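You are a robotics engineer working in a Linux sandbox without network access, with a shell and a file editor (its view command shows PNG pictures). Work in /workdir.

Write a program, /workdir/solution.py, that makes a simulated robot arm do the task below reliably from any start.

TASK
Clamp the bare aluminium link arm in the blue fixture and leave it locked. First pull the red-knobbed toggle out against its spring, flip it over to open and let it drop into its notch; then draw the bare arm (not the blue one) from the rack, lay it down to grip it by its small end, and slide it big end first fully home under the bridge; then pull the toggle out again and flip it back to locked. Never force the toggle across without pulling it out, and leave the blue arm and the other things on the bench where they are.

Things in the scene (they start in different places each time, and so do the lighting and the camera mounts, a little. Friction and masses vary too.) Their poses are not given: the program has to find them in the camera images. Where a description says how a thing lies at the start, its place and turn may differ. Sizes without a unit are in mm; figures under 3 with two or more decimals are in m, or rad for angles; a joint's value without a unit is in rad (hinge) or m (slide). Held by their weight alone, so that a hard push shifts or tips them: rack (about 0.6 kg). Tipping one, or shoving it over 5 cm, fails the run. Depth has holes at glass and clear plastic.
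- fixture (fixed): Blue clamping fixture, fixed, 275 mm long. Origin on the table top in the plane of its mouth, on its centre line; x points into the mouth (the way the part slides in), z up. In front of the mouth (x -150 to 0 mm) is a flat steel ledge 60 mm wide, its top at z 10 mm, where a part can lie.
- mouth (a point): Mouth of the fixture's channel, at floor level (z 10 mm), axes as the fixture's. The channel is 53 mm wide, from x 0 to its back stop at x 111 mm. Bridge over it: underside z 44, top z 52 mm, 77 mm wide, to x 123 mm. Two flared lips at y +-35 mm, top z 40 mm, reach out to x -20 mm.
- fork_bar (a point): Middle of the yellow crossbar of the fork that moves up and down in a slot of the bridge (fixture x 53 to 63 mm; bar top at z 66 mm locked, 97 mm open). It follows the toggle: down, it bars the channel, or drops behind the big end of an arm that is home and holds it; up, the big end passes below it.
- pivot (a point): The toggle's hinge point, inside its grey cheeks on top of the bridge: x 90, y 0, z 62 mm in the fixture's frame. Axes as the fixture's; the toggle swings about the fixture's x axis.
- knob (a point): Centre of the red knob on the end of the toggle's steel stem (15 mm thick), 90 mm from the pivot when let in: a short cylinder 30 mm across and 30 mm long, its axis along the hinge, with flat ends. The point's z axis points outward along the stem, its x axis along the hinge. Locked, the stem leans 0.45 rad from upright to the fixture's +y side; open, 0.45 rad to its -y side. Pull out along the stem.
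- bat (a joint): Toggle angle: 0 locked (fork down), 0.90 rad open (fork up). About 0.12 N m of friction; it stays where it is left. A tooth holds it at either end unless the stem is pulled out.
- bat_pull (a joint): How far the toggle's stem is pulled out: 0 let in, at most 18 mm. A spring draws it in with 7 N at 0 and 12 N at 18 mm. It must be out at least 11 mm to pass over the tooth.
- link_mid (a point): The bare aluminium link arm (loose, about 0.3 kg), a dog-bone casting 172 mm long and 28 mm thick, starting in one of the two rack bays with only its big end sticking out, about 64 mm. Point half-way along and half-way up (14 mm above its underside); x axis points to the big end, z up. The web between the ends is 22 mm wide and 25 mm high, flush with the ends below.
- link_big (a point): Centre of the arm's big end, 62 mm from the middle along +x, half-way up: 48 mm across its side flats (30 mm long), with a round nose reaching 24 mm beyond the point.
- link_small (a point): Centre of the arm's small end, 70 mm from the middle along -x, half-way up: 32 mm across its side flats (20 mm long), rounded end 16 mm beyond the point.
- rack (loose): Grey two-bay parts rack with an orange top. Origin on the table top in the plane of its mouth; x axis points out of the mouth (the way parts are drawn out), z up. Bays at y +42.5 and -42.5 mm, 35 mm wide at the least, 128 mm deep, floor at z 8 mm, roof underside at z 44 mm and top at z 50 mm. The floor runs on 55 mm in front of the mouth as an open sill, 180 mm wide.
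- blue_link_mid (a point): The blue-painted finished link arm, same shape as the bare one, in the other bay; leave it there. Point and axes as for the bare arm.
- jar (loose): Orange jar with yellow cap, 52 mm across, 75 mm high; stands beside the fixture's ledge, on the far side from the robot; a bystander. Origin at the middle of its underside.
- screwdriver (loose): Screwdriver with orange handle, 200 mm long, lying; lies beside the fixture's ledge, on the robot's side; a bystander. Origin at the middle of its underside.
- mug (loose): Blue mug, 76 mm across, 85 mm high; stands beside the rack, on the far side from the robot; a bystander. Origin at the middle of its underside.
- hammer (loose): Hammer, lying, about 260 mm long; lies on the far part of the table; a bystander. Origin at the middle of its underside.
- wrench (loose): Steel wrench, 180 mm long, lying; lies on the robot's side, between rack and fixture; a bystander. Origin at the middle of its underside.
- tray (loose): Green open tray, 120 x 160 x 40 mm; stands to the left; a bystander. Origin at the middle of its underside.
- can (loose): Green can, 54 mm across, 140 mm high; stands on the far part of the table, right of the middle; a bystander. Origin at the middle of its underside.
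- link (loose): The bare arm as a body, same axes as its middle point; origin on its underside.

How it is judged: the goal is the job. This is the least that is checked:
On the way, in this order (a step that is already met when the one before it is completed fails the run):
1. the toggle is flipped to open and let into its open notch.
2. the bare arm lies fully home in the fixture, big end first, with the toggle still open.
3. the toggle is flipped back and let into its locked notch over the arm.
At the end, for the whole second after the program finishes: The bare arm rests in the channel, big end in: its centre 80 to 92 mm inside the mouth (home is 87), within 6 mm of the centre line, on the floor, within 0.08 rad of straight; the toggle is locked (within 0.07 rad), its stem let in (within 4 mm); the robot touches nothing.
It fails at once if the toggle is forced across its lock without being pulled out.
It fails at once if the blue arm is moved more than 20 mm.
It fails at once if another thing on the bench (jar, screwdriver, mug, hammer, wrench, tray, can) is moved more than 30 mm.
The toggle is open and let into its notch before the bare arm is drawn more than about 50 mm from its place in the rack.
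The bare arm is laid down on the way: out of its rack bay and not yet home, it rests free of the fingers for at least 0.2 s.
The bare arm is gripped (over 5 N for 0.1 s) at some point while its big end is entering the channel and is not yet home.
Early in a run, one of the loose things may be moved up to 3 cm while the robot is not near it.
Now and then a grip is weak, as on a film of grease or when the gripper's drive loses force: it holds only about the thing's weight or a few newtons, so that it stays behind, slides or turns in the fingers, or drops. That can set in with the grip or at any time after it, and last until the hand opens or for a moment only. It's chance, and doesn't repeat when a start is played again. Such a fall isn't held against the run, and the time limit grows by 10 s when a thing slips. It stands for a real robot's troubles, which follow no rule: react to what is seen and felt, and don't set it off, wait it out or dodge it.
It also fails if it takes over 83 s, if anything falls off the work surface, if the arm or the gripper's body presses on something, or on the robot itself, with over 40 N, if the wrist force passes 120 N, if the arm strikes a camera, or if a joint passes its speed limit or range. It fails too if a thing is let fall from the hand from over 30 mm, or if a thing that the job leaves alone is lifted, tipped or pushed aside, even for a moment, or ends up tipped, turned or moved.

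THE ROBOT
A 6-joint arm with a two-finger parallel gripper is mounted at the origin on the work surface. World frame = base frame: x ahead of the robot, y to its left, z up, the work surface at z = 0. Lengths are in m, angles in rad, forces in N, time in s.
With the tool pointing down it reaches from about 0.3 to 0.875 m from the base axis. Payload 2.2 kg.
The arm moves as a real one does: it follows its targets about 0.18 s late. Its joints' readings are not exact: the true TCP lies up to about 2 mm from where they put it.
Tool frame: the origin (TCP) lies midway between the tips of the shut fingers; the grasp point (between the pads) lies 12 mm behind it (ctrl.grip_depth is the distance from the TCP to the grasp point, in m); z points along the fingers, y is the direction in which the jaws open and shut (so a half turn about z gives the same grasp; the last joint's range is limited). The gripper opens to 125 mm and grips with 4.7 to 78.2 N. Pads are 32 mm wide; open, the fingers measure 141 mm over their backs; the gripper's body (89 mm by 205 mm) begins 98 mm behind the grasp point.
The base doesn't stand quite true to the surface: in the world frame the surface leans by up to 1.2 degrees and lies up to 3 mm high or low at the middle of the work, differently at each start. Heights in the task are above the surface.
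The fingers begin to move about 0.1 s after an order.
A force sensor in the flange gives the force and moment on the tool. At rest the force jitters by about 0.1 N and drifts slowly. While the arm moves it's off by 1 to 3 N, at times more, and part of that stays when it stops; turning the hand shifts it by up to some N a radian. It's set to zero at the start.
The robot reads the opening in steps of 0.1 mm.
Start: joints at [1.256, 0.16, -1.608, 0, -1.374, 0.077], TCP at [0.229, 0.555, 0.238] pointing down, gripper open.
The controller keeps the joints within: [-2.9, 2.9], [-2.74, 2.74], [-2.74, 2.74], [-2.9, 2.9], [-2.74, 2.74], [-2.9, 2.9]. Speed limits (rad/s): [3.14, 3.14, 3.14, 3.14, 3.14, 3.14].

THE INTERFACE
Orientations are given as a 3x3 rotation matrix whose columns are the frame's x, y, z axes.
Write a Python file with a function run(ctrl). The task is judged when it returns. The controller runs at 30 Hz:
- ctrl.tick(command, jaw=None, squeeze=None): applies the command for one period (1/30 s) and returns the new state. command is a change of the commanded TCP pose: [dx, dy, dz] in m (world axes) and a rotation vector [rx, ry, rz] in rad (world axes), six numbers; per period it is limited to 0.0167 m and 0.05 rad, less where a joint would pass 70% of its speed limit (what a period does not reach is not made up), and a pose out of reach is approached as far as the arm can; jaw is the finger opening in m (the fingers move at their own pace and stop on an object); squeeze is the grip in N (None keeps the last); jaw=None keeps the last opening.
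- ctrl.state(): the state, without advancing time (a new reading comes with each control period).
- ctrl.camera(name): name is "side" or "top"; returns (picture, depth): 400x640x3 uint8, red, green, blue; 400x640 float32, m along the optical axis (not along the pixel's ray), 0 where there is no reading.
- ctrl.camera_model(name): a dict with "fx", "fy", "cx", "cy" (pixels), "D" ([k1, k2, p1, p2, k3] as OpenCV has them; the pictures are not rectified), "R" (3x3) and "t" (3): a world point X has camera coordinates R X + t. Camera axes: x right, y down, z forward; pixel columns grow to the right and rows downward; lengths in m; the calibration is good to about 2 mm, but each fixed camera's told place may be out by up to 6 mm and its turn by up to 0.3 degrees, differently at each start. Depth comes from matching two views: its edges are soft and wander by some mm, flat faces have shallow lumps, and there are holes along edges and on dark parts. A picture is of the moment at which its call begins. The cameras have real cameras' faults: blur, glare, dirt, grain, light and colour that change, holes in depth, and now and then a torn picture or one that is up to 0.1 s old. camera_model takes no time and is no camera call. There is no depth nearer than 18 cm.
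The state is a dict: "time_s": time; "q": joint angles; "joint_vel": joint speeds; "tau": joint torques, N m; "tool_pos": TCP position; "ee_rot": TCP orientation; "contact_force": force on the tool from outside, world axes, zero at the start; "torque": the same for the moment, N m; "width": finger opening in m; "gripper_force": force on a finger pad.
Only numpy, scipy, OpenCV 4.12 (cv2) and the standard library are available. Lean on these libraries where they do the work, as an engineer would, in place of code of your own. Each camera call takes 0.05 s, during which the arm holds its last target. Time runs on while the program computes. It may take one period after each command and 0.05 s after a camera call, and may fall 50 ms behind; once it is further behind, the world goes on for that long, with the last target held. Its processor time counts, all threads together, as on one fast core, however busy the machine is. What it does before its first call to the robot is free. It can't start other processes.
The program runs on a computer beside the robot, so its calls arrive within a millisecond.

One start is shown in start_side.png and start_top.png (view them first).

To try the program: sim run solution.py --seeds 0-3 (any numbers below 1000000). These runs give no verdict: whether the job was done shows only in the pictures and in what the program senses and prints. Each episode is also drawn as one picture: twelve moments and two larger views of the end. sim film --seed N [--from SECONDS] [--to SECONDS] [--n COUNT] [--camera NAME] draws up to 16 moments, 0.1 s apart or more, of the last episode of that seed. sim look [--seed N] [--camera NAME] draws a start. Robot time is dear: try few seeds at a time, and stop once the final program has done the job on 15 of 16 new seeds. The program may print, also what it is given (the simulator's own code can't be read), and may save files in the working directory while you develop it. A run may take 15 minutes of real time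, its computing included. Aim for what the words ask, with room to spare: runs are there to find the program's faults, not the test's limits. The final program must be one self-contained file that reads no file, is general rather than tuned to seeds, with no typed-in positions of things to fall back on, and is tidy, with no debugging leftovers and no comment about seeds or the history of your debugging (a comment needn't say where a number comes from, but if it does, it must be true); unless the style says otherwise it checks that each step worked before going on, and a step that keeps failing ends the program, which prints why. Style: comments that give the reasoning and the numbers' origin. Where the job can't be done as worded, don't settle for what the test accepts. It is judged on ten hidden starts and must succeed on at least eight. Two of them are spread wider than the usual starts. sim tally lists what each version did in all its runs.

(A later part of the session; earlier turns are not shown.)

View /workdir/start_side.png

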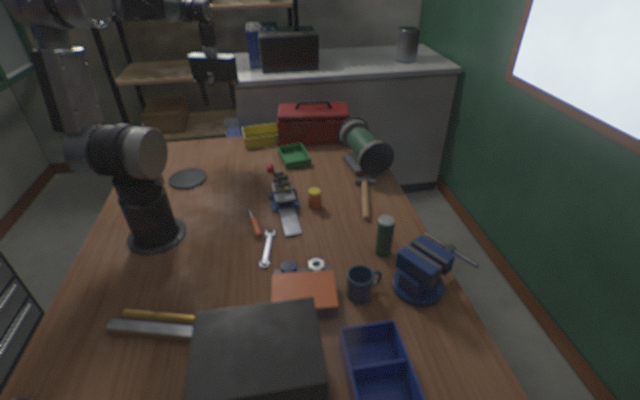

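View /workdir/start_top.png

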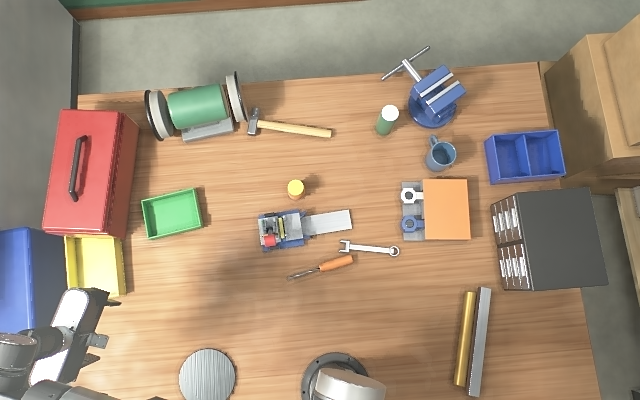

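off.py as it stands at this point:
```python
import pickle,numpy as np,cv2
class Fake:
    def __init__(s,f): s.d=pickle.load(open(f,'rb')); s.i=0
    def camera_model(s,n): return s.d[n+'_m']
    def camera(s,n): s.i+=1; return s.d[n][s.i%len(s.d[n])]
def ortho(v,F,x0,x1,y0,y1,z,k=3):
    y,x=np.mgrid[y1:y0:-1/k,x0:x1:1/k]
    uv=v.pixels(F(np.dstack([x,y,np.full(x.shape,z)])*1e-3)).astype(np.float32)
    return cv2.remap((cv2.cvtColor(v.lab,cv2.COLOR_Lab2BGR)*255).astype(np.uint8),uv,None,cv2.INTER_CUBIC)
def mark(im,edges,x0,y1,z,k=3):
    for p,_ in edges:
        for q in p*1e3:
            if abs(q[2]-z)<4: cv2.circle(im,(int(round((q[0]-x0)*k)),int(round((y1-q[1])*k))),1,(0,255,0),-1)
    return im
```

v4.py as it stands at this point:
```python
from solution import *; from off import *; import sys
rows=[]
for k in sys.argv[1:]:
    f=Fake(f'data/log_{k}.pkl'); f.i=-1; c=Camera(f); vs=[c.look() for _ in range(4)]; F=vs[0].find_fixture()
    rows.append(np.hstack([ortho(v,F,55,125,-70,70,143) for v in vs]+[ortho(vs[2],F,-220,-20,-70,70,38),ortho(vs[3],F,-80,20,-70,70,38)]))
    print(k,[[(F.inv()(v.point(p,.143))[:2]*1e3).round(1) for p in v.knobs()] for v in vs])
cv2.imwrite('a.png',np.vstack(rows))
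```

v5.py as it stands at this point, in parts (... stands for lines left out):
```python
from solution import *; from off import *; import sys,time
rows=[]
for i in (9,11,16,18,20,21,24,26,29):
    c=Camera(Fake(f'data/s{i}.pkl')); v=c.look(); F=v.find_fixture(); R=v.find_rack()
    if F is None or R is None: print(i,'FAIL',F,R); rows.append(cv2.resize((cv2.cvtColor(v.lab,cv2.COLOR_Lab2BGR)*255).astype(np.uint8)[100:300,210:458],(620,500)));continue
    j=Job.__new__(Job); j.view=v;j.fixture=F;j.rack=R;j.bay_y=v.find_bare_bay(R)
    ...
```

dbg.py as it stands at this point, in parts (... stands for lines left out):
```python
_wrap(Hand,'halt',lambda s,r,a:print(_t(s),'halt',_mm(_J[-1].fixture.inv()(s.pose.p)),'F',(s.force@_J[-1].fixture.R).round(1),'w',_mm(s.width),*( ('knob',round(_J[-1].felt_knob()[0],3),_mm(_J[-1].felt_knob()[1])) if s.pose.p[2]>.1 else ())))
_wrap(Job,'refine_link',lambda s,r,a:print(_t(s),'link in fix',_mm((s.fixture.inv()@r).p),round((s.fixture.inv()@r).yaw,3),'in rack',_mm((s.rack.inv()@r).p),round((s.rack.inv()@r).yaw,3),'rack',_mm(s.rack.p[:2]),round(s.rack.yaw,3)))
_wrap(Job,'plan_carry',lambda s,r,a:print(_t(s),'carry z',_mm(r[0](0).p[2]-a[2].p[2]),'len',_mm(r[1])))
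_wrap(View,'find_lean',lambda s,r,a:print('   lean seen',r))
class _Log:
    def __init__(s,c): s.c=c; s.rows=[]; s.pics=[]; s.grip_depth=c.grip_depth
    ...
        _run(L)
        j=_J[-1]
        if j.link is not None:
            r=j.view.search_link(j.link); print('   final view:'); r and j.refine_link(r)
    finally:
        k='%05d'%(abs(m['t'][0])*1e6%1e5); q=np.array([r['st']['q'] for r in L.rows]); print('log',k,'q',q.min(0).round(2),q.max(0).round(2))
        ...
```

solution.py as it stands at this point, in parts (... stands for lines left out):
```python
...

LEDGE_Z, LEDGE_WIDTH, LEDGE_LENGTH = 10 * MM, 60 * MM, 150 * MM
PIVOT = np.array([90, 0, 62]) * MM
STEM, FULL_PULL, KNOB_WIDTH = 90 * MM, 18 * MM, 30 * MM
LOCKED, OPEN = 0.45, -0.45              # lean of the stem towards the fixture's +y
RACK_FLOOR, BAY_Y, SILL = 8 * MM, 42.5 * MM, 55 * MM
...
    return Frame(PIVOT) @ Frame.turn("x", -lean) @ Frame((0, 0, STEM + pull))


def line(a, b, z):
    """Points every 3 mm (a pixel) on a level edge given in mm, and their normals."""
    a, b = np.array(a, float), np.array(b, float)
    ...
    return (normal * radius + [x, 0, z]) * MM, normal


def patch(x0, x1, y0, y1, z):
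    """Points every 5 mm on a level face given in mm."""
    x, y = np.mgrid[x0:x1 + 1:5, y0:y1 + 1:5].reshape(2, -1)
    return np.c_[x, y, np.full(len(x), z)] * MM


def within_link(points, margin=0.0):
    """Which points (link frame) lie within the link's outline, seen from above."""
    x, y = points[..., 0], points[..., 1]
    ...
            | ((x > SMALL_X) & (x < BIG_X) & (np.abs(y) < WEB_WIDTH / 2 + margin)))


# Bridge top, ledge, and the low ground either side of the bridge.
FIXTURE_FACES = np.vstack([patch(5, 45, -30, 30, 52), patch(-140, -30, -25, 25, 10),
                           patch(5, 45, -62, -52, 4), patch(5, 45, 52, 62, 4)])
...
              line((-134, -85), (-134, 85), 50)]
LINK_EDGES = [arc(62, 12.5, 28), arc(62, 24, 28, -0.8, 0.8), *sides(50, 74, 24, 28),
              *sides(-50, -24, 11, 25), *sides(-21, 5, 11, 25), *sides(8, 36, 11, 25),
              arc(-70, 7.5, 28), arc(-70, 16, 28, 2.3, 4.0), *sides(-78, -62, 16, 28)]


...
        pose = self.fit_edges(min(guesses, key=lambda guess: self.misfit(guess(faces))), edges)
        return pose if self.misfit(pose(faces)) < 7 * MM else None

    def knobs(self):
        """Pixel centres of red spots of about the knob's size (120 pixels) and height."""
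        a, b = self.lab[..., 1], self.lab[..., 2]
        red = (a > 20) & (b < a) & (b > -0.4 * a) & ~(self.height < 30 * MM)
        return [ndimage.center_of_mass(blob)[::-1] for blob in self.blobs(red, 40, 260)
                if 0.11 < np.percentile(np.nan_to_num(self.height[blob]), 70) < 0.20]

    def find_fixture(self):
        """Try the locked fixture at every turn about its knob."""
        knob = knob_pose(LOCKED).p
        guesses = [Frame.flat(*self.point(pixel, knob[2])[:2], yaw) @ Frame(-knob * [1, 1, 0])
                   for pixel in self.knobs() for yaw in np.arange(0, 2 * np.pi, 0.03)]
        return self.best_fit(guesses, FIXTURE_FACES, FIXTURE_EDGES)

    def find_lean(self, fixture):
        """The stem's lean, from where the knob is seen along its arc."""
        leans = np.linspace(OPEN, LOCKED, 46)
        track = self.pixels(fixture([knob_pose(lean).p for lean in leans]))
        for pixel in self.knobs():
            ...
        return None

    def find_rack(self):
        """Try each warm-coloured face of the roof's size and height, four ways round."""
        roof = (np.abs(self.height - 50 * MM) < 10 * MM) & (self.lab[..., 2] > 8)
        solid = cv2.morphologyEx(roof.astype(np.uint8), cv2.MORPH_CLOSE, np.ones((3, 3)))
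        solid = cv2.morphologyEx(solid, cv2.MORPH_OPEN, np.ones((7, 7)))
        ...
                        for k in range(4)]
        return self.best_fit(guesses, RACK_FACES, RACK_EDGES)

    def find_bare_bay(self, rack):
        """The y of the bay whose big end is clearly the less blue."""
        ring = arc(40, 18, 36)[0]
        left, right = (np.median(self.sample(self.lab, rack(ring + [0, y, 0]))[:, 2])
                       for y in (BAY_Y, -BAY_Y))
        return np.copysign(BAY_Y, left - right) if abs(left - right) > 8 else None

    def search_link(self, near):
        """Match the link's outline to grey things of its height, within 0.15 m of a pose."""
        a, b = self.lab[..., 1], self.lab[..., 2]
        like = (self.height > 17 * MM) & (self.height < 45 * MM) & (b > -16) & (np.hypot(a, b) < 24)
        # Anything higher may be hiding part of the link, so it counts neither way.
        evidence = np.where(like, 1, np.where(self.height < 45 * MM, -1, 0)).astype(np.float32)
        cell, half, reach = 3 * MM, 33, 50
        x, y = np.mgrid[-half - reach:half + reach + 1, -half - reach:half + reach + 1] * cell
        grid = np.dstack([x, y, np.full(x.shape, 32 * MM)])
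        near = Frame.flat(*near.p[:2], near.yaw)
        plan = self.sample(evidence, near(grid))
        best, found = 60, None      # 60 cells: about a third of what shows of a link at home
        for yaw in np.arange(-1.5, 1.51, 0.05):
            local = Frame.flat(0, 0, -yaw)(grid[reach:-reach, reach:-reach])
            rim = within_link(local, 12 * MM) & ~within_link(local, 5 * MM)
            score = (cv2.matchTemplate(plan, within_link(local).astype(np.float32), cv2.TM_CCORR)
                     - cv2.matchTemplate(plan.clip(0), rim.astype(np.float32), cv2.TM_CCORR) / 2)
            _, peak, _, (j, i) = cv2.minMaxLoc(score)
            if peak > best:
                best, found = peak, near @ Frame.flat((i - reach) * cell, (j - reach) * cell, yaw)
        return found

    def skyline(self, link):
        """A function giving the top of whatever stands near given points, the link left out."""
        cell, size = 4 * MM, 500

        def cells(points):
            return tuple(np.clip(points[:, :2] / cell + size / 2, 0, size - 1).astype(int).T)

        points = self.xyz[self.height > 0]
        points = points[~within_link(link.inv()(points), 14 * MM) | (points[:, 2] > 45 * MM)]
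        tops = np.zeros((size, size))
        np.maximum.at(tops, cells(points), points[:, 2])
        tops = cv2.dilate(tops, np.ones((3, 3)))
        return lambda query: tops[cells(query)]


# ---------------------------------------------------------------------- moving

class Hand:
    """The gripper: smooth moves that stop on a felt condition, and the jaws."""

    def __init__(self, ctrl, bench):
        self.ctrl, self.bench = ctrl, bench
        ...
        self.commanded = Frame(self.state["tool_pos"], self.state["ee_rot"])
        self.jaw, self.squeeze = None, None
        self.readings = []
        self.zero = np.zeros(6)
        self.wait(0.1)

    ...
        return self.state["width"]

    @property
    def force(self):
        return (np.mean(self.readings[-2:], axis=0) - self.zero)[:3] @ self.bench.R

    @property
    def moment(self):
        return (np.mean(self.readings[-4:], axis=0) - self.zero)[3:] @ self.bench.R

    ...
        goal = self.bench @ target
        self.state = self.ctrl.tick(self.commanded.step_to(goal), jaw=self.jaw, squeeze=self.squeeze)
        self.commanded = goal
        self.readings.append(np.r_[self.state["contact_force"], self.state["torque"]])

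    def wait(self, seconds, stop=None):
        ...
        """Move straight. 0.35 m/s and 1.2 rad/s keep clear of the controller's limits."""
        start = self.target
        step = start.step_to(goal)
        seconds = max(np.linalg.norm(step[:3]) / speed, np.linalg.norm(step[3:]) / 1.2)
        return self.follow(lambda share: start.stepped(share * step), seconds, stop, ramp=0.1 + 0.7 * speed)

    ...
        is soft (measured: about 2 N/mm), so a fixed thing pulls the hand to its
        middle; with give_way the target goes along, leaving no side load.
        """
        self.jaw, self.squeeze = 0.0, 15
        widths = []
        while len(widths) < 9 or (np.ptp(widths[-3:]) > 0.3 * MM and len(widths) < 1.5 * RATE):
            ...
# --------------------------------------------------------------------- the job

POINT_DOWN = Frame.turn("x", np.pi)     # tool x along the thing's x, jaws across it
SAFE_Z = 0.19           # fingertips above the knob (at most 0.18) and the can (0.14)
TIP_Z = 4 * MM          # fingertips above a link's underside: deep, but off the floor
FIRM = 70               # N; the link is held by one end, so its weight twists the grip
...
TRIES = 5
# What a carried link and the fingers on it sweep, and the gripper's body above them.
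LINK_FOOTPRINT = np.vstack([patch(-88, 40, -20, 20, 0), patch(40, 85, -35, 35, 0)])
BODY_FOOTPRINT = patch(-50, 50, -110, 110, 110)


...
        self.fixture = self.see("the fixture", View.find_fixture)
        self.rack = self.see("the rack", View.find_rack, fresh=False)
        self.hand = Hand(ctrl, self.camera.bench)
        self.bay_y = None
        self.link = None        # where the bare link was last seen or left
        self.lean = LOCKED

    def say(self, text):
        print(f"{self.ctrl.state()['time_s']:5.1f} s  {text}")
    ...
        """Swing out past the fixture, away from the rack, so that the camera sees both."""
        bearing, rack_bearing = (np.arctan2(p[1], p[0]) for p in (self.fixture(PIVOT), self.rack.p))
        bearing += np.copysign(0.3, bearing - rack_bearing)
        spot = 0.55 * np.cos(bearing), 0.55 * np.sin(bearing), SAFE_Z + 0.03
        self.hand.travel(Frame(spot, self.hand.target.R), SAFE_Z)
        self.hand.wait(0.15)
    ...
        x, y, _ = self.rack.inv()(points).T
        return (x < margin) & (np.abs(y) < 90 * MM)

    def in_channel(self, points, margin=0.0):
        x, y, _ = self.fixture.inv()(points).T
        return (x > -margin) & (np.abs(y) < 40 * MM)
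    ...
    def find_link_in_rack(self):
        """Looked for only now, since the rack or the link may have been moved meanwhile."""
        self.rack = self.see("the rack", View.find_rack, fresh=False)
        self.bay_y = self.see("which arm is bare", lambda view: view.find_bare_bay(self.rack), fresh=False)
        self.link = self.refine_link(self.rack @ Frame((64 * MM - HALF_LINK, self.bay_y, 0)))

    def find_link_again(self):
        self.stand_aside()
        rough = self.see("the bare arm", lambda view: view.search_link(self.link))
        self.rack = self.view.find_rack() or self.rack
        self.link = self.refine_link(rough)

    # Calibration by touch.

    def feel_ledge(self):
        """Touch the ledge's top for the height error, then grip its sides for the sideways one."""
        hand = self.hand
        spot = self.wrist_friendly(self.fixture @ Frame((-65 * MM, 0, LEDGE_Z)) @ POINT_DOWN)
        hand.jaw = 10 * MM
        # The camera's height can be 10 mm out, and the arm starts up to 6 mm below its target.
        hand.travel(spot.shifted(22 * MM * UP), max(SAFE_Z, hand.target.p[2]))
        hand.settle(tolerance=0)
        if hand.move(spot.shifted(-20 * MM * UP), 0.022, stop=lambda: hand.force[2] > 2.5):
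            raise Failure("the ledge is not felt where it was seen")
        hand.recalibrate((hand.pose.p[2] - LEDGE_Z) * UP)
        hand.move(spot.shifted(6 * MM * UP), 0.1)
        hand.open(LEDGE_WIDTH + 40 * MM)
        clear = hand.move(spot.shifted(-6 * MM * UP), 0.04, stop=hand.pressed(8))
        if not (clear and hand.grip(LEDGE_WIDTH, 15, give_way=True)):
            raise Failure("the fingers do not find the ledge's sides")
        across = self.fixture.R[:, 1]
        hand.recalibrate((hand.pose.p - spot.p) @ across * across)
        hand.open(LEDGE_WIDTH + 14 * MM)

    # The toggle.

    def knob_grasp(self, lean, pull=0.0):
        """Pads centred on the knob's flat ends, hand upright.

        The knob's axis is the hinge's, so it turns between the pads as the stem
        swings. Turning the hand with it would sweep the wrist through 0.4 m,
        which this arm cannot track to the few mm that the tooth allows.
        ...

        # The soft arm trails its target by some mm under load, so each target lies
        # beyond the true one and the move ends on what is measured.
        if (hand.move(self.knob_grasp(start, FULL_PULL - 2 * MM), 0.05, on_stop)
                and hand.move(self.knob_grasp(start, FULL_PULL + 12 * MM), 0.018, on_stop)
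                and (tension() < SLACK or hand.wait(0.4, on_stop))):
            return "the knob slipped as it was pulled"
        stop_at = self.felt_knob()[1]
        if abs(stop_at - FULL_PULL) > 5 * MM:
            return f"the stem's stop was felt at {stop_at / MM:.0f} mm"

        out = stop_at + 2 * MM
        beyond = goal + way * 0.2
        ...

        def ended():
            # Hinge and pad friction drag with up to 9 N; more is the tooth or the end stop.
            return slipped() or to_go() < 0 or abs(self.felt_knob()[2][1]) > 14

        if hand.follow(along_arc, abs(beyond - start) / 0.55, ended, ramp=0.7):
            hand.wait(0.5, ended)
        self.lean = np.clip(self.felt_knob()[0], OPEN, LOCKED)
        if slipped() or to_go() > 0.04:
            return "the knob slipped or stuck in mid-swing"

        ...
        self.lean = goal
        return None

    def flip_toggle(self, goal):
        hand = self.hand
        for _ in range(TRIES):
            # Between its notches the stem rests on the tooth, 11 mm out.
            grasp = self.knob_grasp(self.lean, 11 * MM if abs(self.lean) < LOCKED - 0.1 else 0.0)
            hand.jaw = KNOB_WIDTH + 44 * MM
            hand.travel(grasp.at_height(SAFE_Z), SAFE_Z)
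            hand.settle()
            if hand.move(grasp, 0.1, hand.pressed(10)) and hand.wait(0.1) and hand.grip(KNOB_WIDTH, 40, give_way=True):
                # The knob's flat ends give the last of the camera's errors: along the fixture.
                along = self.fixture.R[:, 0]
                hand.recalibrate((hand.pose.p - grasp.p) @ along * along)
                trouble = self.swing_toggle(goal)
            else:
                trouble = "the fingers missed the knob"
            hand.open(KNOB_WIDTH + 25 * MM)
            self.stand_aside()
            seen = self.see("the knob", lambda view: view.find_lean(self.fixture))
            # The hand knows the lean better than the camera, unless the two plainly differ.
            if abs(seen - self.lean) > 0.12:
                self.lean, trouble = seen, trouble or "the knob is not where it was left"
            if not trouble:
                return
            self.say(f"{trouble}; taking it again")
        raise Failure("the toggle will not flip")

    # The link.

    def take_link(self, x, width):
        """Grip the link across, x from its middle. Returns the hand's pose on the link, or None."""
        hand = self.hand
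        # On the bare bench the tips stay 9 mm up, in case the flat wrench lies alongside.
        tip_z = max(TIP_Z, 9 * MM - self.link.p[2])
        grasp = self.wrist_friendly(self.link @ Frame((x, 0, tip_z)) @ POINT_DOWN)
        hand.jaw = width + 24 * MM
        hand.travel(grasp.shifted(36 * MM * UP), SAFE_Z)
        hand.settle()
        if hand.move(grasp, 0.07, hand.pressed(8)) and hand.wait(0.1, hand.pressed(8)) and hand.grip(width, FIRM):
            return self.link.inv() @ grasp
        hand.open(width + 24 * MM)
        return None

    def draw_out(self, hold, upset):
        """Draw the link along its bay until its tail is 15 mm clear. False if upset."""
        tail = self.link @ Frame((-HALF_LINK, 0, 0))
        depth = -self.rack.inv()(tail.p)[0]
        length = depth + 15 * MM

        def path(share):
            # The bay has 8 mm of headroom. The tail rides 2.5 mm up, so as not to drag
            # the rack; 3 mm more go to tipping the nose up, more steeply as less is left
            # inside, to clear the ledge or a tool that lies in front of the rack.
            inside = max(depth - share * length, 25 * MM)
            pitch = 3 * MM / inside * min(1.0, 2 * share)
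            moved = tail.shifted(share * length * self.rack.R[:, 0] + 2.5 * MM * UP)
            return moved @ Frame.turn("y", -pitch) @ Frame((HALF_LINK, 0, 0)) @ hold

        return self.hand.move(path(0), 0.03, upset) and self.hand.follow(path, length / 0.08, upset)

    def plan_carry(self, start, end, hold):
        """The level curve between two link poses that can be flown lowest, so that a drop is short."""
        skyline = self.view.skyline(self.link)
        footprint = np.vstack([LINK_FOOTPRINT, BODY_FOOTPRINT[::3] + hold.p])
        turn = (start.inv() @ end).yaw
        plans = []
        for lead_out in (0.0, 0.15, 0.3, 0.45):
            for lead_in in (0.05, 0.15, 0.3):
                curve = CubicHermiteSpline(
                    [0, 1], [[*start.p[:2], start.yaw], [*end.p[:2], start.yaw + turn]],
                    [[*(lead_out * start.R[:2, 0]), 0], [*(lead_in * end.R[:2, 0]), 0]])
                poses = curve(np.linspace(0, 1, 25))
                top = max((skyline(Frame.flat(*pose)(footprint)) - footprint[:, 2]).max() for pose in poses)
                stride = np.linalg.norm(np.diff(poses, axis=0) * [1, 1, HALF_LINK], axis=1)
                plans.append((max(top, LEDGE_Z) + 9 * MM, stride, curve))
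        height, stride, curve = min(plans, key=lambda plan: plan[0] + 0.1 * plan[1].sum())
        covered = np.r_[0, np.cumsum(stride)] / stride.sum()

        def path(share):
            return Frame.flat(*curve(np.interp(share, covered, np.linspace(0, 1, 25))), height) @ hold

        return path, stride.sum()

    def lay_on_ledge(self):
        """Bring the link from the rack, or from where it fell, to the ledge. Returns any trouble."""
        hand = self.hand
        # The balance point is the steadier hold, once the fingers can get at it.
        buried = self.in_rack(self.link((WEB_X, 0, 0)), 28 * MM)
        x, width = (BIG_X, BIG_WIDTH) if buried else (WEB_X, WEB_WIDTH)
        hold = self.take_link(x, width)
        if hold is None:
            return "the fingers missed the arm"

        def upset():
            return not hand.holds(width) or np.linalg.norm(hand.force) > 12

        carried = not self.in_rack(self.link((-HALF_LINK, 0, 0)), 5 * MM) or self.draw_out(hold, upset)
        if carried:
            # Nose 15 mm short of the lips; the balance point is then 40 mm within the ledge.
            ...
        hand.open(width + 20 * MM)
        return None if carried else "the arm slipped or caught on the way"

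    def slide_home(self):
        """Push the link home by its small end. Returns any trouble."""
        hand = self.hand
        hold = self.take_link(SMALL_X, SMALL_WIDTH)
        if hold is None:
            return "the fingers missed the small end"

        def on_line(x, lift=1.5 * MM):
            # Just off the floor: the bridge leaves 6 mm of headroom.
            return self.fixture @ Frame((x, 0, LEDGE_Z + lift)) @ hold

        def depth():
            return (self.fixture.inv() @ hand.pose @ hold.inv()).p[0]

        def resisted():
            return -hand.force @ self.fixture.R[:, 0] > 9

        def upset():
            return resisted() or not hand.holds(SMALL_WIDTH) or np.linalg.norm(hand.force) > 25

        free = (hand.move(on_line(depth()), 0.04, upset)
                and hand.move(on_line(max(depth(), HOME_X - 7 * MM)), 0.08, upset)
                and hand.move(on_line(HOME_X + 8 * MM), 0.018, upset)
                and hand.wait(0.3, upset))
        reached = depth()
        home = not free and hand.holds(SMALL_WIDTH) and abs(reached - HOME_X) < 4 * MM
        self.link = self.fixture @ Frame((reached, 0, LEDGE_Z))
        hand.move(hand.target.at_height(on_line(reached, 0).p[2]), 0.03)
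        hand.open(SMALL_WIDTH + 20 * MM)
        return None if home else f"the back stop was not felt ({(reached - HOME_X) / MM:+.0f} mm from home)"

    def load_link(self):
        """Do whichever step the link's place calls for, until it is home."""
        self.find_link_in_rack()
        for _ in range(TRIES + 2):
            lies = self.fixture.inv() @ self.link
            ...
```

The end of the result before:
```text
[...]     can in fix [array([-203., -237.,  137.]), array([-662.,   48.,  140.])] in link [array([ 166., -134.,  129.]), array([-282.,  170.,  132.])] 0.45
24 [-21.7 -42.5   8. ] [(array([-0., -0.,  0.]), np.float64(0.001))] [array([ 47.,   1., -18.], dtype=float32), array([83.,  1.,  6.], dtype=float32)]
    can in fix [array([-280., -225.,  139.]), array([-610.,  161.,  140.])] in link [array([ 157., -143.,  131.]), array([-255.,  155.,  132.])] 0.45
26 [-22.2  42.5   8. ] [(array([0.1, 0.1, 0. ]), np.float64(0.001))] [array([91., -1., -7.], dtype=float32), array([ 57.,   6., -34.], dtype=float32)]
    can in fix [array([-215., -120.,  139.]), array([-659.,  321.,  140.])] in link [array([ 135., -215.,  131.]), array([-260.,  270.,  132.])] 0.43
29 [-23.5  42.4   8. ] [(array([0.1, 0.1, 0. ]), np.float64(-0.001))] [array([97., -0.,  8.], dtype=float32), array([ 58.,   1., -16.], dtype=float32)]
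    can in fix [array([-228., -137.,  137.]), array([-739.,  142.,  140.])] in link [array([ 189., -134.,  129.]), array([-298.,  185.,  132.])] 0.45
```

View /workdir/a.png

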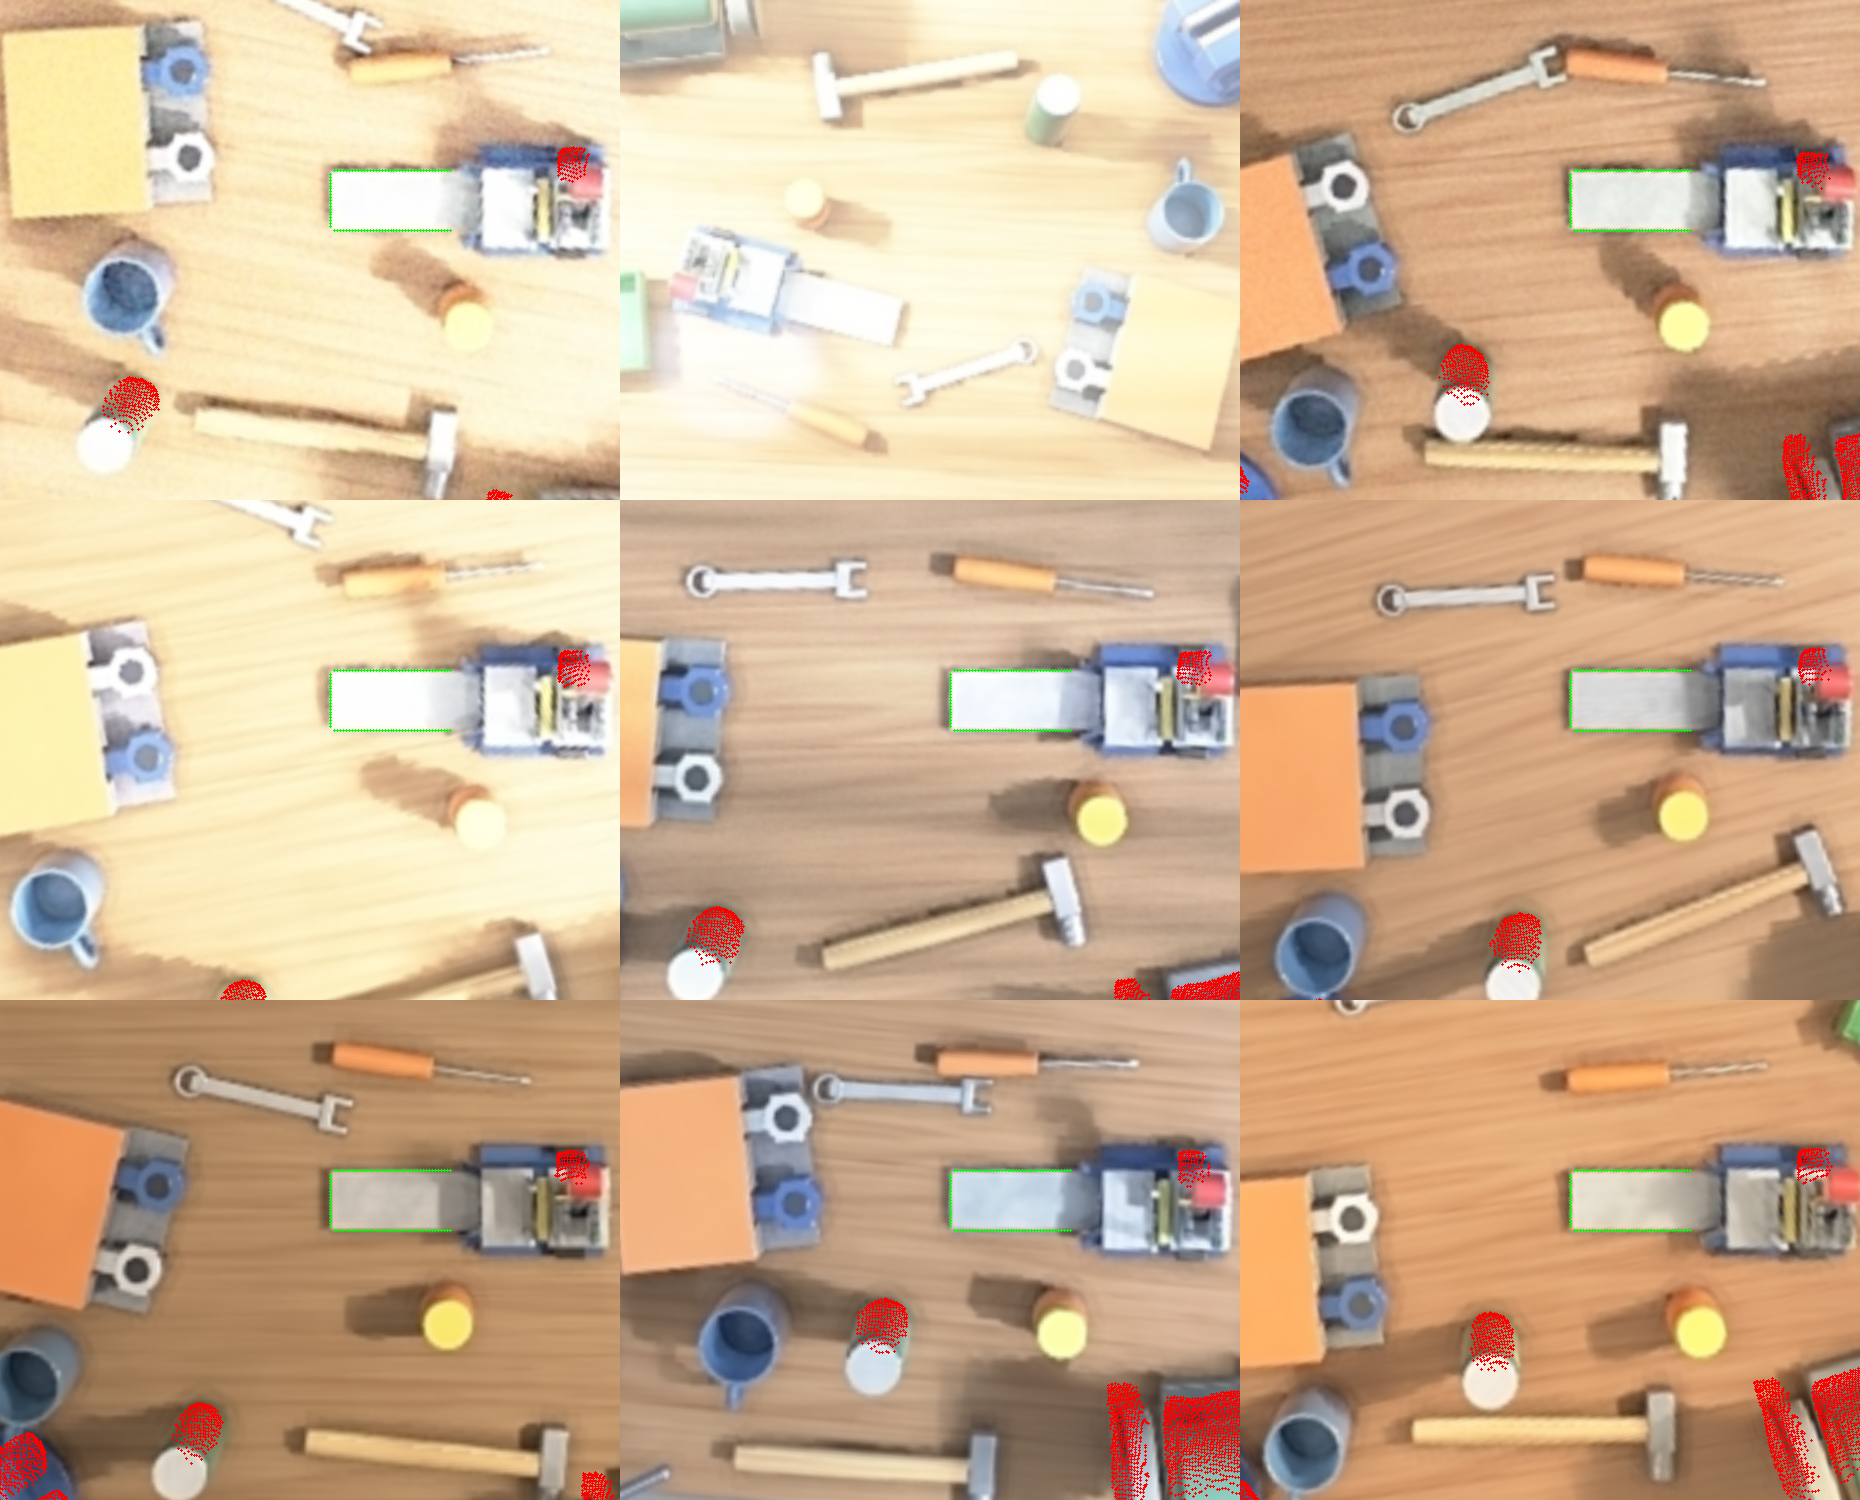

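```bash
cd /workdir; cat > ed.py <<'E'
s=open('solution.py').read()
def rep(a,b):
    global s
    assert s.count(a)==1,a
    s=s.replace(a,b)
def sec(a,b,t):
    global s
    i=s.index(a);j=s.index(b,i); s=s[:i]+t+s[j:]
sec('def patch(','def within_link','''def patch(x0, x1, y0, y1, z, pitch=5):
    """A grid of points on a level face given in mm."""
    x, y = np.mgrid[x0:x1 + 1:pitch, y0:y1 + 1:pitch].reshape(2, -1)
    return np.c_[x, y, np.full(len(x), z)] * MM


''')
rep("arc(-70, 7.5, 28)","arc(-70, 7, 28)")
sec('    def knobs(','    def find_fixture','''    def knobs(self):
        """Pixel centres of spots of about the knob's size (120 pixels) and height.

        Red spots come first, being the sharper; closing mends a stripe of glare.
        The rest are found by height alone, in case glare washes the red out.
        """
        a, b = self.lab[..., 1], self.lab[..., 2]
        high = ((self.height > 0.125) & (self.height < 0.2)).astype(np.uint8)
        red = ((a > 10) & (np.abs(b) < a)) * cv2.dilate(high, np.ones((7, 7)))
        return [ndimage.center_of_mass(blob)[::-1] for mask in (red, high)
                for blob in self.blobs(cv2.morphologyEx(mask, cv2.MORPH_CLOSE, np.ones((5, 5))), 50, 300)]

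''')
rep("np.linspace(OPEN, LOCKED, 46)","np.linspace(OPEN, LOCKED, 91)")
rep('''"""Try each warm-coloured face of the roof's size and height, four ways round."""
        roof = (np.abs(self.height - 50 * MM) < 10 * MM) & (self.lab[..., 2] > 8)''','''"""Try each face of the roof's size and height, four ways round."""
        roof = np.abs(self.height - 50 * MM) < 10 * MM''')
sec('    def find_bare_bay','    def skyline','''    def find_bare_bay(self, rack):
        """The y of the bay whose big end is clearly the less blue, its tint (a, b), and by how much."""
        ring = arc(40, 18, 36)[0]
        left, right = (np.median(self.sample(self.lab, rack(ring + [0, y, 0])), axis=0)[1:]
                       for y in (BAY_Y, -BAY_Y))
        contrast = abs(left[1] - right[1])
        if contrast < 4:
            return None
        return (BAY_Y, left, contrast) if left[1] > right[1] else (-BAY_Y, right, contrast)

    def search_link(self, near, tint, tolerance):
        """Match the link's outline to things of its height and tint, within 0.15 m of a pose."""
        like = ((self.height > 17 * MM) & (self.height < 45 * MM)
                & (np.linalg.norm(self.lab[..., 1:] - tint, axis=2) < tolerance))
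        # Anything higher may be hiding part of the link, so it counts neither way.
        evidence = np.where(like, 1, np.where(self.height < 45 * MM, -1, 0)).astype(np.float32)
        cell, half, reach = 3 * MM, 33, 50
        x, y = np.mgrid[-half - reach:half + reach + 1, -half - reach:half + reach + 1] * cell
        grid = np.dstack([x, y, np.full(x.shape, 32 * MM)])
        near = Frame.flat(*near.p[:2], near.yaw)
        plan = self.sample(evidence, near(grid))
        # Scores are in cells: a whole link is about 500, what shows of one at home 150.
        # Each cell away from where it was left costs one, against look-alikes.
        remoteness = np.hypot(x, y)[half:-half, half:-half] / cell
        best, found = 50, None
        for yaw in np.arange(-1.5, 1.51, 0.05):
            local = Frame.flat(0, 0, -yaw)(grid[reach:-reach, reach:-reach])
            rim = within_link(local, 12 * MM) & ~within_link(local, 5 * MM)
            score = (cv2.matchTemplate(plan, within_link(local).astype(np.float32), cv2.TM_CCORR)
                     - cv2.matchTemplate(plan.clip(0), rim.astype(np.float32), cv2.TM_CCORR) / 2)
            _, peak, _, (j, i) = cv2.minMaxLoc(score - remoteness)
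            if peak > best:
                best, found = peak, near @ Frame.flat((i - reach) * cell, (j - reach) * cell, yaw)
        return found

    def clear_stretch(self, fixture):
        """The x along the ledge where fingers on its sides are farthest from things beside it."""
        ground = np.vstack([patch(-170, 0, 42, 92, 4), patch(-170, 0, -92, -42, 4)])
        # The wrench is too flat to show in depth, but it lacks the wood's yellow.
        yellow = self.sample(self.lab, fixture(ground))[:, 2]
        things = ground[(self.sample(self.height, fixture(ground)) > 14 * MM) | (yellow < 0.4 * np.median(yellow))]

        def room(x):
            gaps = np.hypot(*(np.abs(things[:, :2] - [x, 0]) - [16 * MM, 42 * MM]).clip(0).T)
            return gaps.min(initial=50 * MM) - 0.2 * abs(x + 80 * MM)

        return max(np.arange(-120, -44, 5) * MM, key=room)

''')
sec('    @property\n    def force','    def tare','''    @property
    def force(self):
        return (np.mean(self.readings[-2:], axis=0) - self.zero) @ self.bench.R

''')
rep("np.zeros(6)","np.zeros(3)")
rep('np.r_[self.state["contact_force"], self.state["torque"]]','self.state["contact_force"]')
rep("np.linalg.norm(step[3:]) / 1.2)","np.linalg.norm(step[3:]) / min(1.2, 8 * speed))")
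rep("patch(-50, 50, -110, 110, 110)","patch(-50, 50, -110, 110, 110, pitch=10)")
rep("BODY_FOOTPRINT[::3]","BODY_FOOTPRINT")
rep("SAFE_Z = 0.19 ","SAFE_Z = 0.195")
rep("SAFE_Z + 0.03","SAFE_Z + 0.025")
rep("        self.bay_y = None\n","        self.bay_y = self.tint = self.contrast = None\n")
rep('''        self.bay_y = self.see("which arm is bare", lambda view: view.find_bare_bay(self.rack), fresh=False)
''','''        self.bay_y, self.tint, self.contrast = self.see(
            "which arm is bare", lambda view: view.find_bare_bay(self.rack), fresh=False)
''')
rep('''        rough = self.see("the bare arm", lambda view: view.search_link(self.link))
''','''        # If the light has changed too much for the tint to match, the shape must do.
        rough = self.see("the bare arm", lambda view: view.search_link(self.link, self.tint, 0.65 * self.contrast)
                         or view.search_link(self.link, self.tint, np.inf))
''')
sec('    def feel_ledge','    # The toggle.','''    def feel_ledge(self):
        """Touch the ledge's top for the height error, then grip its sides for the sideways one."""
        hand = self.hand
        spot = self.fixture @ Frame((self.view.clear_stretch(self.fixture), 0, LEDGE_Z))
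        spot = self.wrist_friendly(spot @ POINT_DOWN)
        hand.jaw = 10 * MM
        # The camera's height can be 10 mm out, and the arm starts up to 6 mm off its target.
        hand.travel(spot.shifted(20 * MM * UP), max(SAFE_Z, hand.target.p[2]))
        hand.settle(tolerance=0)
        if hand.move(spot.shifted(-20 * MM * UP), 0.022, stop=lambda: hand.force[2] > 3.5):
            raise Failure("the ledge is not felt where it was seen")
        hand.recalibrate((hand.pose.p[2] - LEDGE_Z) * UP)

        for _ in range(TRIES):
            hand.move(spot.shifted(7 * MM * UP), 0.1)
            hand.open(LEDGE_WIDTH + 2 * CAMERA_ERROR)
            if (hand.move(spot.shifted(-6 * MM * UP), 0.04, stop=hand.pressed(8))
                    and hand.grip(LEDGE_WIDTH, LIGHT, give_way=True)):
                across = self.fixture.R[:, 1]
                hand.recalibrate((hand.pose.p - spot.p) @ across * across)
                hand.open(LEDGE_WIDTH + 14 * MM)
                return
            hand.open(LEDGE_WIDTH + 2 * CAMERA_ERROR)
        raise Failure("the fingers do not find the ledge's sides")

''')
rep("self.jaw, self.squeeze = 0.0, 15","self.jaw, self.squeeze = 0.0, LIGHT")
rep("class Hand:",'''LIGHT = 15              # N of grip: enough to centre the hand on a fixed thing


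class Hand:''')
rep("TIP_Z = 4","CAMERA_ERROR = 17 * MM  # 6 mm of place, 0.3 degrees at 1.5 m, and 3 mm for the arm\nTIP_Z = 4")
rep("KNOB_WIDTH, 40,","KNOB_WIDTH, KNOB_GRIP,")
rep("TAUT = 16 ","KNOB_GRIP = 37          # N; more drags on the turning knob, less lets it creep out\nTAUT = 16 ")
rep("[2][1]) > 14","[2][1]) > 15")
rep('''        if (hand.move(self.knob_grasp(start, FULL_PULL - 2 * MM), 0.05, on_stop)
                and hand.move(self.knob_grasp(start, FULL_PULL + 12 * MM), 0.018, on_stop)
                and (tension() < SLACK or hand.wait(0.4, on_stop))):
            return "the knob slipped as it was pulled"
        stop_at = self.felt_knob()[1]
        if abs(stop_at - FULL_PULL) > 5 * MM:
            return f"the stem's stop was felt at {stop_at / MM:.0f} mm"
''','''        free = (hand.move(self.knob_grasp(start, FULL_PULL - 2 * MM), 0.05, on_stop)
                and hand.move(self.knob_grasp(start, FULL_PULL + 12 * MM), 0.018, on_stop)
                and (tension() < SLACK or hand.wait(0.4, on_stop)))
        stop_at = self.felt_knob()[1]
        if free or abs(stop_at - FULL_PULL) > 5 * MM:
            # Or the stem was resting at another depth than thought: allow for that next time.
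            self.pull = np.clip(self.pull + FULL_PULL - stop_at, 0, TOOTH)
            return "the knob slipped as it was pulled"
''')
rep('''        if slipped() or to_go() > 0.04:''','''        self.pull = resting_pull(self.lean)
        if slipped() or to_go() > 0.04:''')
rep("STEM, FULL_PULL, KNOB_WIDTH = 90 * MM, 18 * MM, 30 * MM","STEM, FULL_PULL, TOOTH, KNOB_WIDTH = 90 * MM, 18 * MM, 11 * MM, 30 * MM")
rep("def line(a",'''def resting_pull(lean):
    """Let go, the stem rests on the tooth, which was felt to end near a lean of 0.33 rad."""
    return TOOTH if abs(lean) < 0.33 else 0.0


def line(a''')
rep("        self.lean = LOCKED\n","        self.lean, self.pull = LOCKED, 0.0      # the same for the toggle's stem\n")
sec('    def flip_toggle','    def plan_carry','''    def flip_toggle(self, goal):
        hand = self.hand
        for _ in range(TRIES):
            grasp = self.knob_grasp(self.lean, self.pull)
            hand.jaw = KNOB_WIDTH + 2 * CAMERA_ERROR + 6 * MM
            hand.travel(grasp.at_height(SAFE_Z), SAFE_Z)
            hand.settle()
            if (hand.move(grasp, 0.1, hand.pressed(10)) and hand.wait(0.1)
                    and hand.grip(KNOB_WIDTH, KNOB_GRIP, give_way=True)):
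                # The knob's flat ends give the last of the camera's errors: along the fixture.
                along = self.fixture.R[:, 0]
                hand.recalibrate((hand.pose.p - grasp.p) @ along * along)
                trouble = self.swing_toggle(goal)
            else:
                trouble = "the fingers missed the knob"
            hand.open(KNOB_WIDTH + 25 * MM)
            self.stand_aside()
            self.view = self.camera.look()
            seen = self.view.find_lean(self.fixture)
            # The hand knows the lean better than the camera, unless the two plainly differ.
            if seen is not None and abs(seen - self.lean) > (0.05 if trouble else 0.1):
                self.lean, self.pull = seen, resting_pull(seen)
                trouble = trouble or "the knob is not where it was left"
            if not trouble:
                return
            self.say(trouble)
        raise Failure("the toggle will not flip")

    # The link.

    def tall_side(self, x, run):
        """+1 or -1 if, on that side of the link, something stands in the way of the gripper's body."""
        skyline = self.view.skyline(self.link)
        swept = np.vstack([BODY_FOOTPRINT + [x + step, 0, TIP_Z] for step in np.linspace(0, run, 4)])
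        body = self.link(swept)
        return np.sign(swept[skyline(body) > body[:, 2] - 5 * MM, 1].sum())

    def take_link(self, x, width, run):
        """Grip the link across, x from its middle, in order to move it forward by `run`.

        Returns the hand's pose on the link and the roll the link is held at, or None.
        The gripper's body normally rides 122 mm up, below the can's top. Next to
        the can, a shallow grip (13 mm) and a roll (8 mm) lift the body's end over
        it; at 0.08 rad the link still fits both its bay and the channel.
        """
        hand = self.hand
        roll = 0.08 * self.tall_side(x, run)
        # On the bare bench the tips stay 9 mm up, in case the flat wrench lies alongside.
        tip_z = TIP_Z + 13 * MM if roll else max(TIP_Z, 9 * MM - self.link.p[2])
        hold = self.link.inv() @ self.wrist_friendly(self.link @ Frame((x, 0, tip_z)) @ POINT_DOWN)
        held = self.link @ rolled(roll) @ hold
        grasp = held.at_height(self.link.p[2] + tip_z)
        hand.jaw = width + 24 * MM
        hand.travel(grasp.shifted(36 * MM * UP), SAFE_Z)
        hand.settle()
        if (hand.move(grasp, 0.07, hand.pressed(8)) and hand.wait(0.1, hand.pressed(8))
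                and hand.grip(width, LIGHT if roll else FIRM)):
            if roll:    # give the link room to come up on its edge before tightening
                hand.move(held, 0.03)
                hand.squeeze = FIRM
                hand.wait(0.4)
            return hold, roll
        hand.open(width + 24 * MM)
        return None

    def draw_out(self, hold, roll, upset):
        """Draw the link along its bay until its tail is clear. False if upset."""
        tail = self.link @ Frame((-HALF_LINK, 0, 0))
        depth = self.depth_in_rack()
        length = depth + TAIL_CLEAR
        # The bay has 8 mm of headroom. The tail rides 2.5 mm up (a roll gives most of that),
        # so as not to drag the rack; 3 mm more go to tipping the nose up, more steeply as
        # less is left inside, to clear the ledge or a tool lying in front of the rack.
        lift, tip = (0.7 if roll else 2.5) * MM, 3 * MM
        if not self.in_rack(self.link((WEB_X, 0, 0)), SILL - 5 * MM):
            # Left this far out, the link has tipped over the sill and its tail is at the roof.
            lift = tip = 0.0

        def path(share):
            pitch = tip / max(depth - share * length, 25 * MM) * min(1.0, 2 * share)
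            moved = tail.shifted(share * length * self.rack.R[:, 0] + lift * UP)
            return moved @ Frame.turn("y", -pitch) @ Frame((HALF_LINK, 0, 0)) @ rolled(roll) @ hold

        return self.hand.move(path(0), 0.03, upset) and self.hand.follow(path, length / 0.08, upset)

''')
rep("# Bridge top,",'''def rolled(angle):
    """The link rolled about its length at the pads' height, its big end's edge still on the floor."""
    return Frame((0, 0, 22 * MM + abs(angle) * BIG_WIDTH / 2)) @ Frame.turn("x", angle) @ Frame((0, 0, -22 * MM))


# Bridge top,''')
rep("FIRM = 70 ","TAIL_CLEAR = 15 * MM    # the tail's distance from the rack before the link may turn\nFIRM = 70 ")
rep("    def in_channel(",'''    def depth_in_rack(self):
        """How far the link's tail is under the rack's roof."""
        return -self.rack.inv()(self.link((-HALF_LINK, 0, 0)))[0]

    def in_channel(''')
rep('''        hold = self.take_link(x, width)
        if hold is None:
            return "the fingers missed the arm"
''','''        racked = self.in_rack(self.link((-HALF_LINK, 0, 0)), 5 * MM)
        taken = self.take_link(x, width, self.depth_in_rack() + TAIL_CLEAR if racked else 0)
        if taken is None:
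            return "the fingers missed the arm"
        hold, roll = taken
''')
rep('''            return not hand.holds(width) or np.linalg.norm(hand.force) > 12

        carried = not self.in_rack(self.link((-HALF_LINK, 0, 0)), 5 * MM) or self.draw_out(hold, upset)''','''            # Pads that slide off the flats shut further. The sensor alone can read 4 N in motion.
            return not hand.holds(width) or np.linalg.norm(hand.force * [1, 1, 0.4]) > 9

        carried = not racked or self.draw_out(hold, roll, upset)''')
rep('''        plans = []
''','''        # A link picked up after a slip may have lain aslant, and hang lower at one end.
        clearance = (9 if self.depth_in_rack() > HALF_LINK else 15) * MM
        plans = []
''')
rep("max(top, LEDGE_Z) + 9 * MM","max(top, LEDGE_Z) + clearance")
sec('    def slide_home','    def load_link','''    def slide_home(self):
        """Push the link home by its small end. Returns any trouble."""
        hand = self.hand
        taken = self.take_link(SMALL_X, SMALL_WIDTH, HOME_X - self.fixture.inv()(self.link.p)[0])
        if taken is None:
            return "the fingers missed the small end"
        hold, roll = taken

        def on_line(x, roll=0.0):
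            # Just off the floor: the bridge leaves 6 mm of headroom.
            return self.fixture @ Frame((x, 0, LEDGE_Z + (0.5 if roll else 1.5) * MM)) @ rolled(roll) @ hold

        def depth():
            return (self.fixture.inv() @ hand.pose @ hold.inv()).p[0]

        def resisted():
            return -hand.force @ self.fixture.R[:, 0] > 9       # sliding takes about 2 N

        def upset():
            return resisted() or not hand.holds(SMALL_WIDTH) or np.linalg.norm(hand.force) > 25

        # Line up, slide in (any roll fading on the way), and creep up to the back stop.
        free = (hand.move(on_line(depth(), roll), 0.04, upset)
                and hand.move(on_line(max(depth(), HOME_X - 7 * MM)), 0.08, upset)
                and hand.move(on_line(HOME_X + 9 * MM), 0.018, upset)
                and hand.wait(0.4, upset))
        reached = depth()
        home = not free and hand.holds(SMALL_WIDTH) and -3 * MM < reached - HOME_X < 5 * MM
        self.link = self.fixture @ Frame((reached, 0, LEDGE_Z))
        hand.move(hand.target.at_height((self.link @ hold).p[2]), 0.03)
        hand.open(SMALL_WIDTH + 20 * MM)
        return None if home else f"the back stop was not felt ({(reached - HOME_X) / MM:+.0f} mm from home)"

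''')
open('solution.py','w').write(s)
E
python3 ed.py
sed -i 's/search_link(j.link)/search_link(j.link,j.tint,.65*j.contrast)/' dbg.py
sed -i "s/^_wrap(View,'find_lean'/_wrap(Job,'tall_side',lambda s,r,a:r and print('   ROLL',r))\n_wrap(View,'find_lean'/" dbg.py
cat > v5.py <<'E'
from solution import *; from off import *; import sys,time
for i in (0,1,2,3,4,5,9,11,16,18,20,21,24,26,29):
    c=Camera(Fake(f'data/s{i}.pkl')); v=c.look(); t=time.process_time(); F=v.find_fixture(); t=time.process_time()-t; R=v.find_rack()
    j=Job.__new__(Job); j.view=v;j.fixture=F;j.rack=R;j.bay_y,ti,co=v.find_bare_bay(R)
    L=j.refine_link(R@Frame((-.022,j.bay_y,0))); j.link=L; a=j.tall_side(BIG_X,.123); j.link=F@Frame((-.121,0,.01)); b=j.tall_side(SMALL_X,.146)
    L2=[j.refine_link(v.search_link(L@Frame.flat(.05,.02,.2),ti,k*co)) for k in (.65,99)]
    print(i,round(t,2),((R.inv()@L).p*1e3).round(1),[((L.inv()@x).p[:2]*1e3).round(1) for x in L2],round(co),len(v.knobs()),round(v.find_lean(F),2),round(v.misfit(F(FIXTURE_FACES))*1e3,1),round(v.misfit(R(RACK_FACES))*1e3,1),'spot',round(v.clear_stretch(F),3),'roll',a,b)
E
python3 v5.py;  python3 v4.py 48411 57440 08957 12711
```

```text
0 0.05 [-22.4 -42.4   8. ] [array([0.3, 0. ]), array([ 0., -0.])] 28 3 0.44 2.9 2.1 spot -0.09 roll 0.0 0.0
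1 0.05 [-21.9 -42.5   8. ] [array([-0.4,  0.2]), array([-0.1,  0.1])] 30 3 0.45 2.8 2.0 spot -0.085 roll 0.0 0.0
2 0.05 [-22.  -42.5   8. ] [array([0.1, 0.1]), array([13.4, 47.5])] 23 3 0.45 2.8 1.9 spot -0.075 roll 0.0 0.0
3 0.07 [-21.1 -42.7   8. ] [array([-0.2,  0.4]), array([15.3, 48. ])] 27 5 0.44 2.8 1.7 spot -0.09 roll 0.0 0.0
4 0.05 [-23.3  42.3   8. ] [array([ 0.1, -0. ]), array([-0. , -0.1])] 23 3 0.44 2.8 1.7 spot -0.09 roll 0.0 0.0
5 0.05 [-23.1  42.6   8. ] [array([-0.,  0.]), array([ 0., -0.])] 31 3 0.45 2.6 1.5 spot -0.095 roll 0.0 0.0
9 0.05 [-22.3 -42.5   8. ] [array([-0.1, -0. ]), array([12.1, 47. ])] 24 3 0.45 2.7 1.8 spot -0.085 roll 0.0 0.0
11 0.06 [-22.8  42.7   8. ] [array([-0.1, -0. ]), array([ 13.7, -46.4])] 12 4 0.45 2.1 1.6 spot -0.12 roll 0.0 0.0
16 0.05 [-23.7  42.6   8. ] [array([ 0.1, -0.2]), array([ 15.3, -47.7])] 28 3 0.45 2.5 1.8 spot -0.085 roll 0.0 0.0
18 0.06 [-22.3  42.6   8. ] [array([ 0., -0.]), array([ 0.1, -0. ])] 23 3 0.45 2.2 1.5 spot -0.085 roll 0.0 0.0
20 0.06 [-21.5 -42.5   8. ] [array([-0.1, -0.1]), array([-0.1, -0.1])] 28 4 0.45 2.5 1.8 spot -0.09 roll 0.0 0.0
21 0.07 [-22.2 -42.7   8. ] [array([-0., -0.]), array([-0.2,  0. ])] 28 4 0.45 2.2 1.9 spot -0.1 roll -1.0 0.0
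24 0.05 [-21.7 -42.5   8. ] [array([-0., -0.]), array([15. , 47.8])] 24 3 0.45 2.6 1.8 spot -0.09 roll 0.0 0.0
26 0.05 [-22.2  42.5   8. ] [array([0.1, 0.1]), array([0.1, 0.1])] 27 3 0.44 2.5 1.6 spot -0.085 roll 0.0 -1.0
29 0.05 [-23.5  42.4   8. ] [array([0.1, 0.1]), array([ 0.1, -0. ])] 24 3 0.45 2.5 1.9 spot -0.085 roll -1.0 -1.0
48411 [[array([90., 40.]), array([-201.4, -352.4]), array([90.8, 36.5])], [array([ 89.7, -36.8]), array([-200.9, -352. ]), array([ 91.1, -38.9]), array([-220.5,  389. ])], [array([ 89.7, -36.8]), array([-201.5, -352.2]), array([ 89.7, -37.8]), array([-220.6,  389.7])], [array([89.9, 39.3]), array([-201.3, -351.2]), array([91.1, 34. ]), array([-219.4,  389.8])]]
57440 [[array([90.3, 39. ]), array([-164.9, -296.2]), array([89.2, 35.7])], [array([ 90.3, -37.4]), array([-165.4, -295.5]), array([ 89.4, -38.4]), array([-170.9,  420.1])], [array([ 89.2, -37.3]), array([-165.1, -295.6]), array([ 90.6, -39.4]), array([-171.5,  419.6])], [array([89.9, 37.9]), array([-165.1, -294. ]), array([88.8, 36. ]), array([-170.3,  421. ])]]
08957 [[array([90.7, 38.8]), array([-560.1,   69.7]), array([-564.4,  150. ]), array([-247.6, -203.9]), array([88.3, 37.6])], [array([ 90.4, -38. ]), array([-560. ,   68.2]), array([-565.7,  156.9]), array([-246.9, -204.2]), array([ 92.8, -37.4]), array([  3.1, 449.2])], [array([ 90.3, -38. ]), array([-559.8,   68.9]), array([-560.9,  155.6]), array([-247.3, -204.3]), array([ 92.8, -38.3]), array([  4.6, 449.8])], [array([91. , 36.8]), array([-559.7,   69.1]), array([-561.2,  157.4]), array([-246.5, -203.8]), array([88.4, 36.8]), array([  4.8, 450.4])]]
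12711 [[array([89.3, 38.2]), array([-244.7, -326.8]), array([89., 36.])], [array([ 88.5, -37.8]), array([-246.1, -327.8]), array([ 89.6, -37.4]), array([-84., 374.])], [array([ 88.5, -37.8]), array([-246.2, -326.9]), array([ 89.6, -37.5]), array([-81.6, 376.6])], [array([89.5, 37.1]), array([-245.9, -327.3]), array([88.6, 36.3]), array([-83.2, 374.1])]]
```

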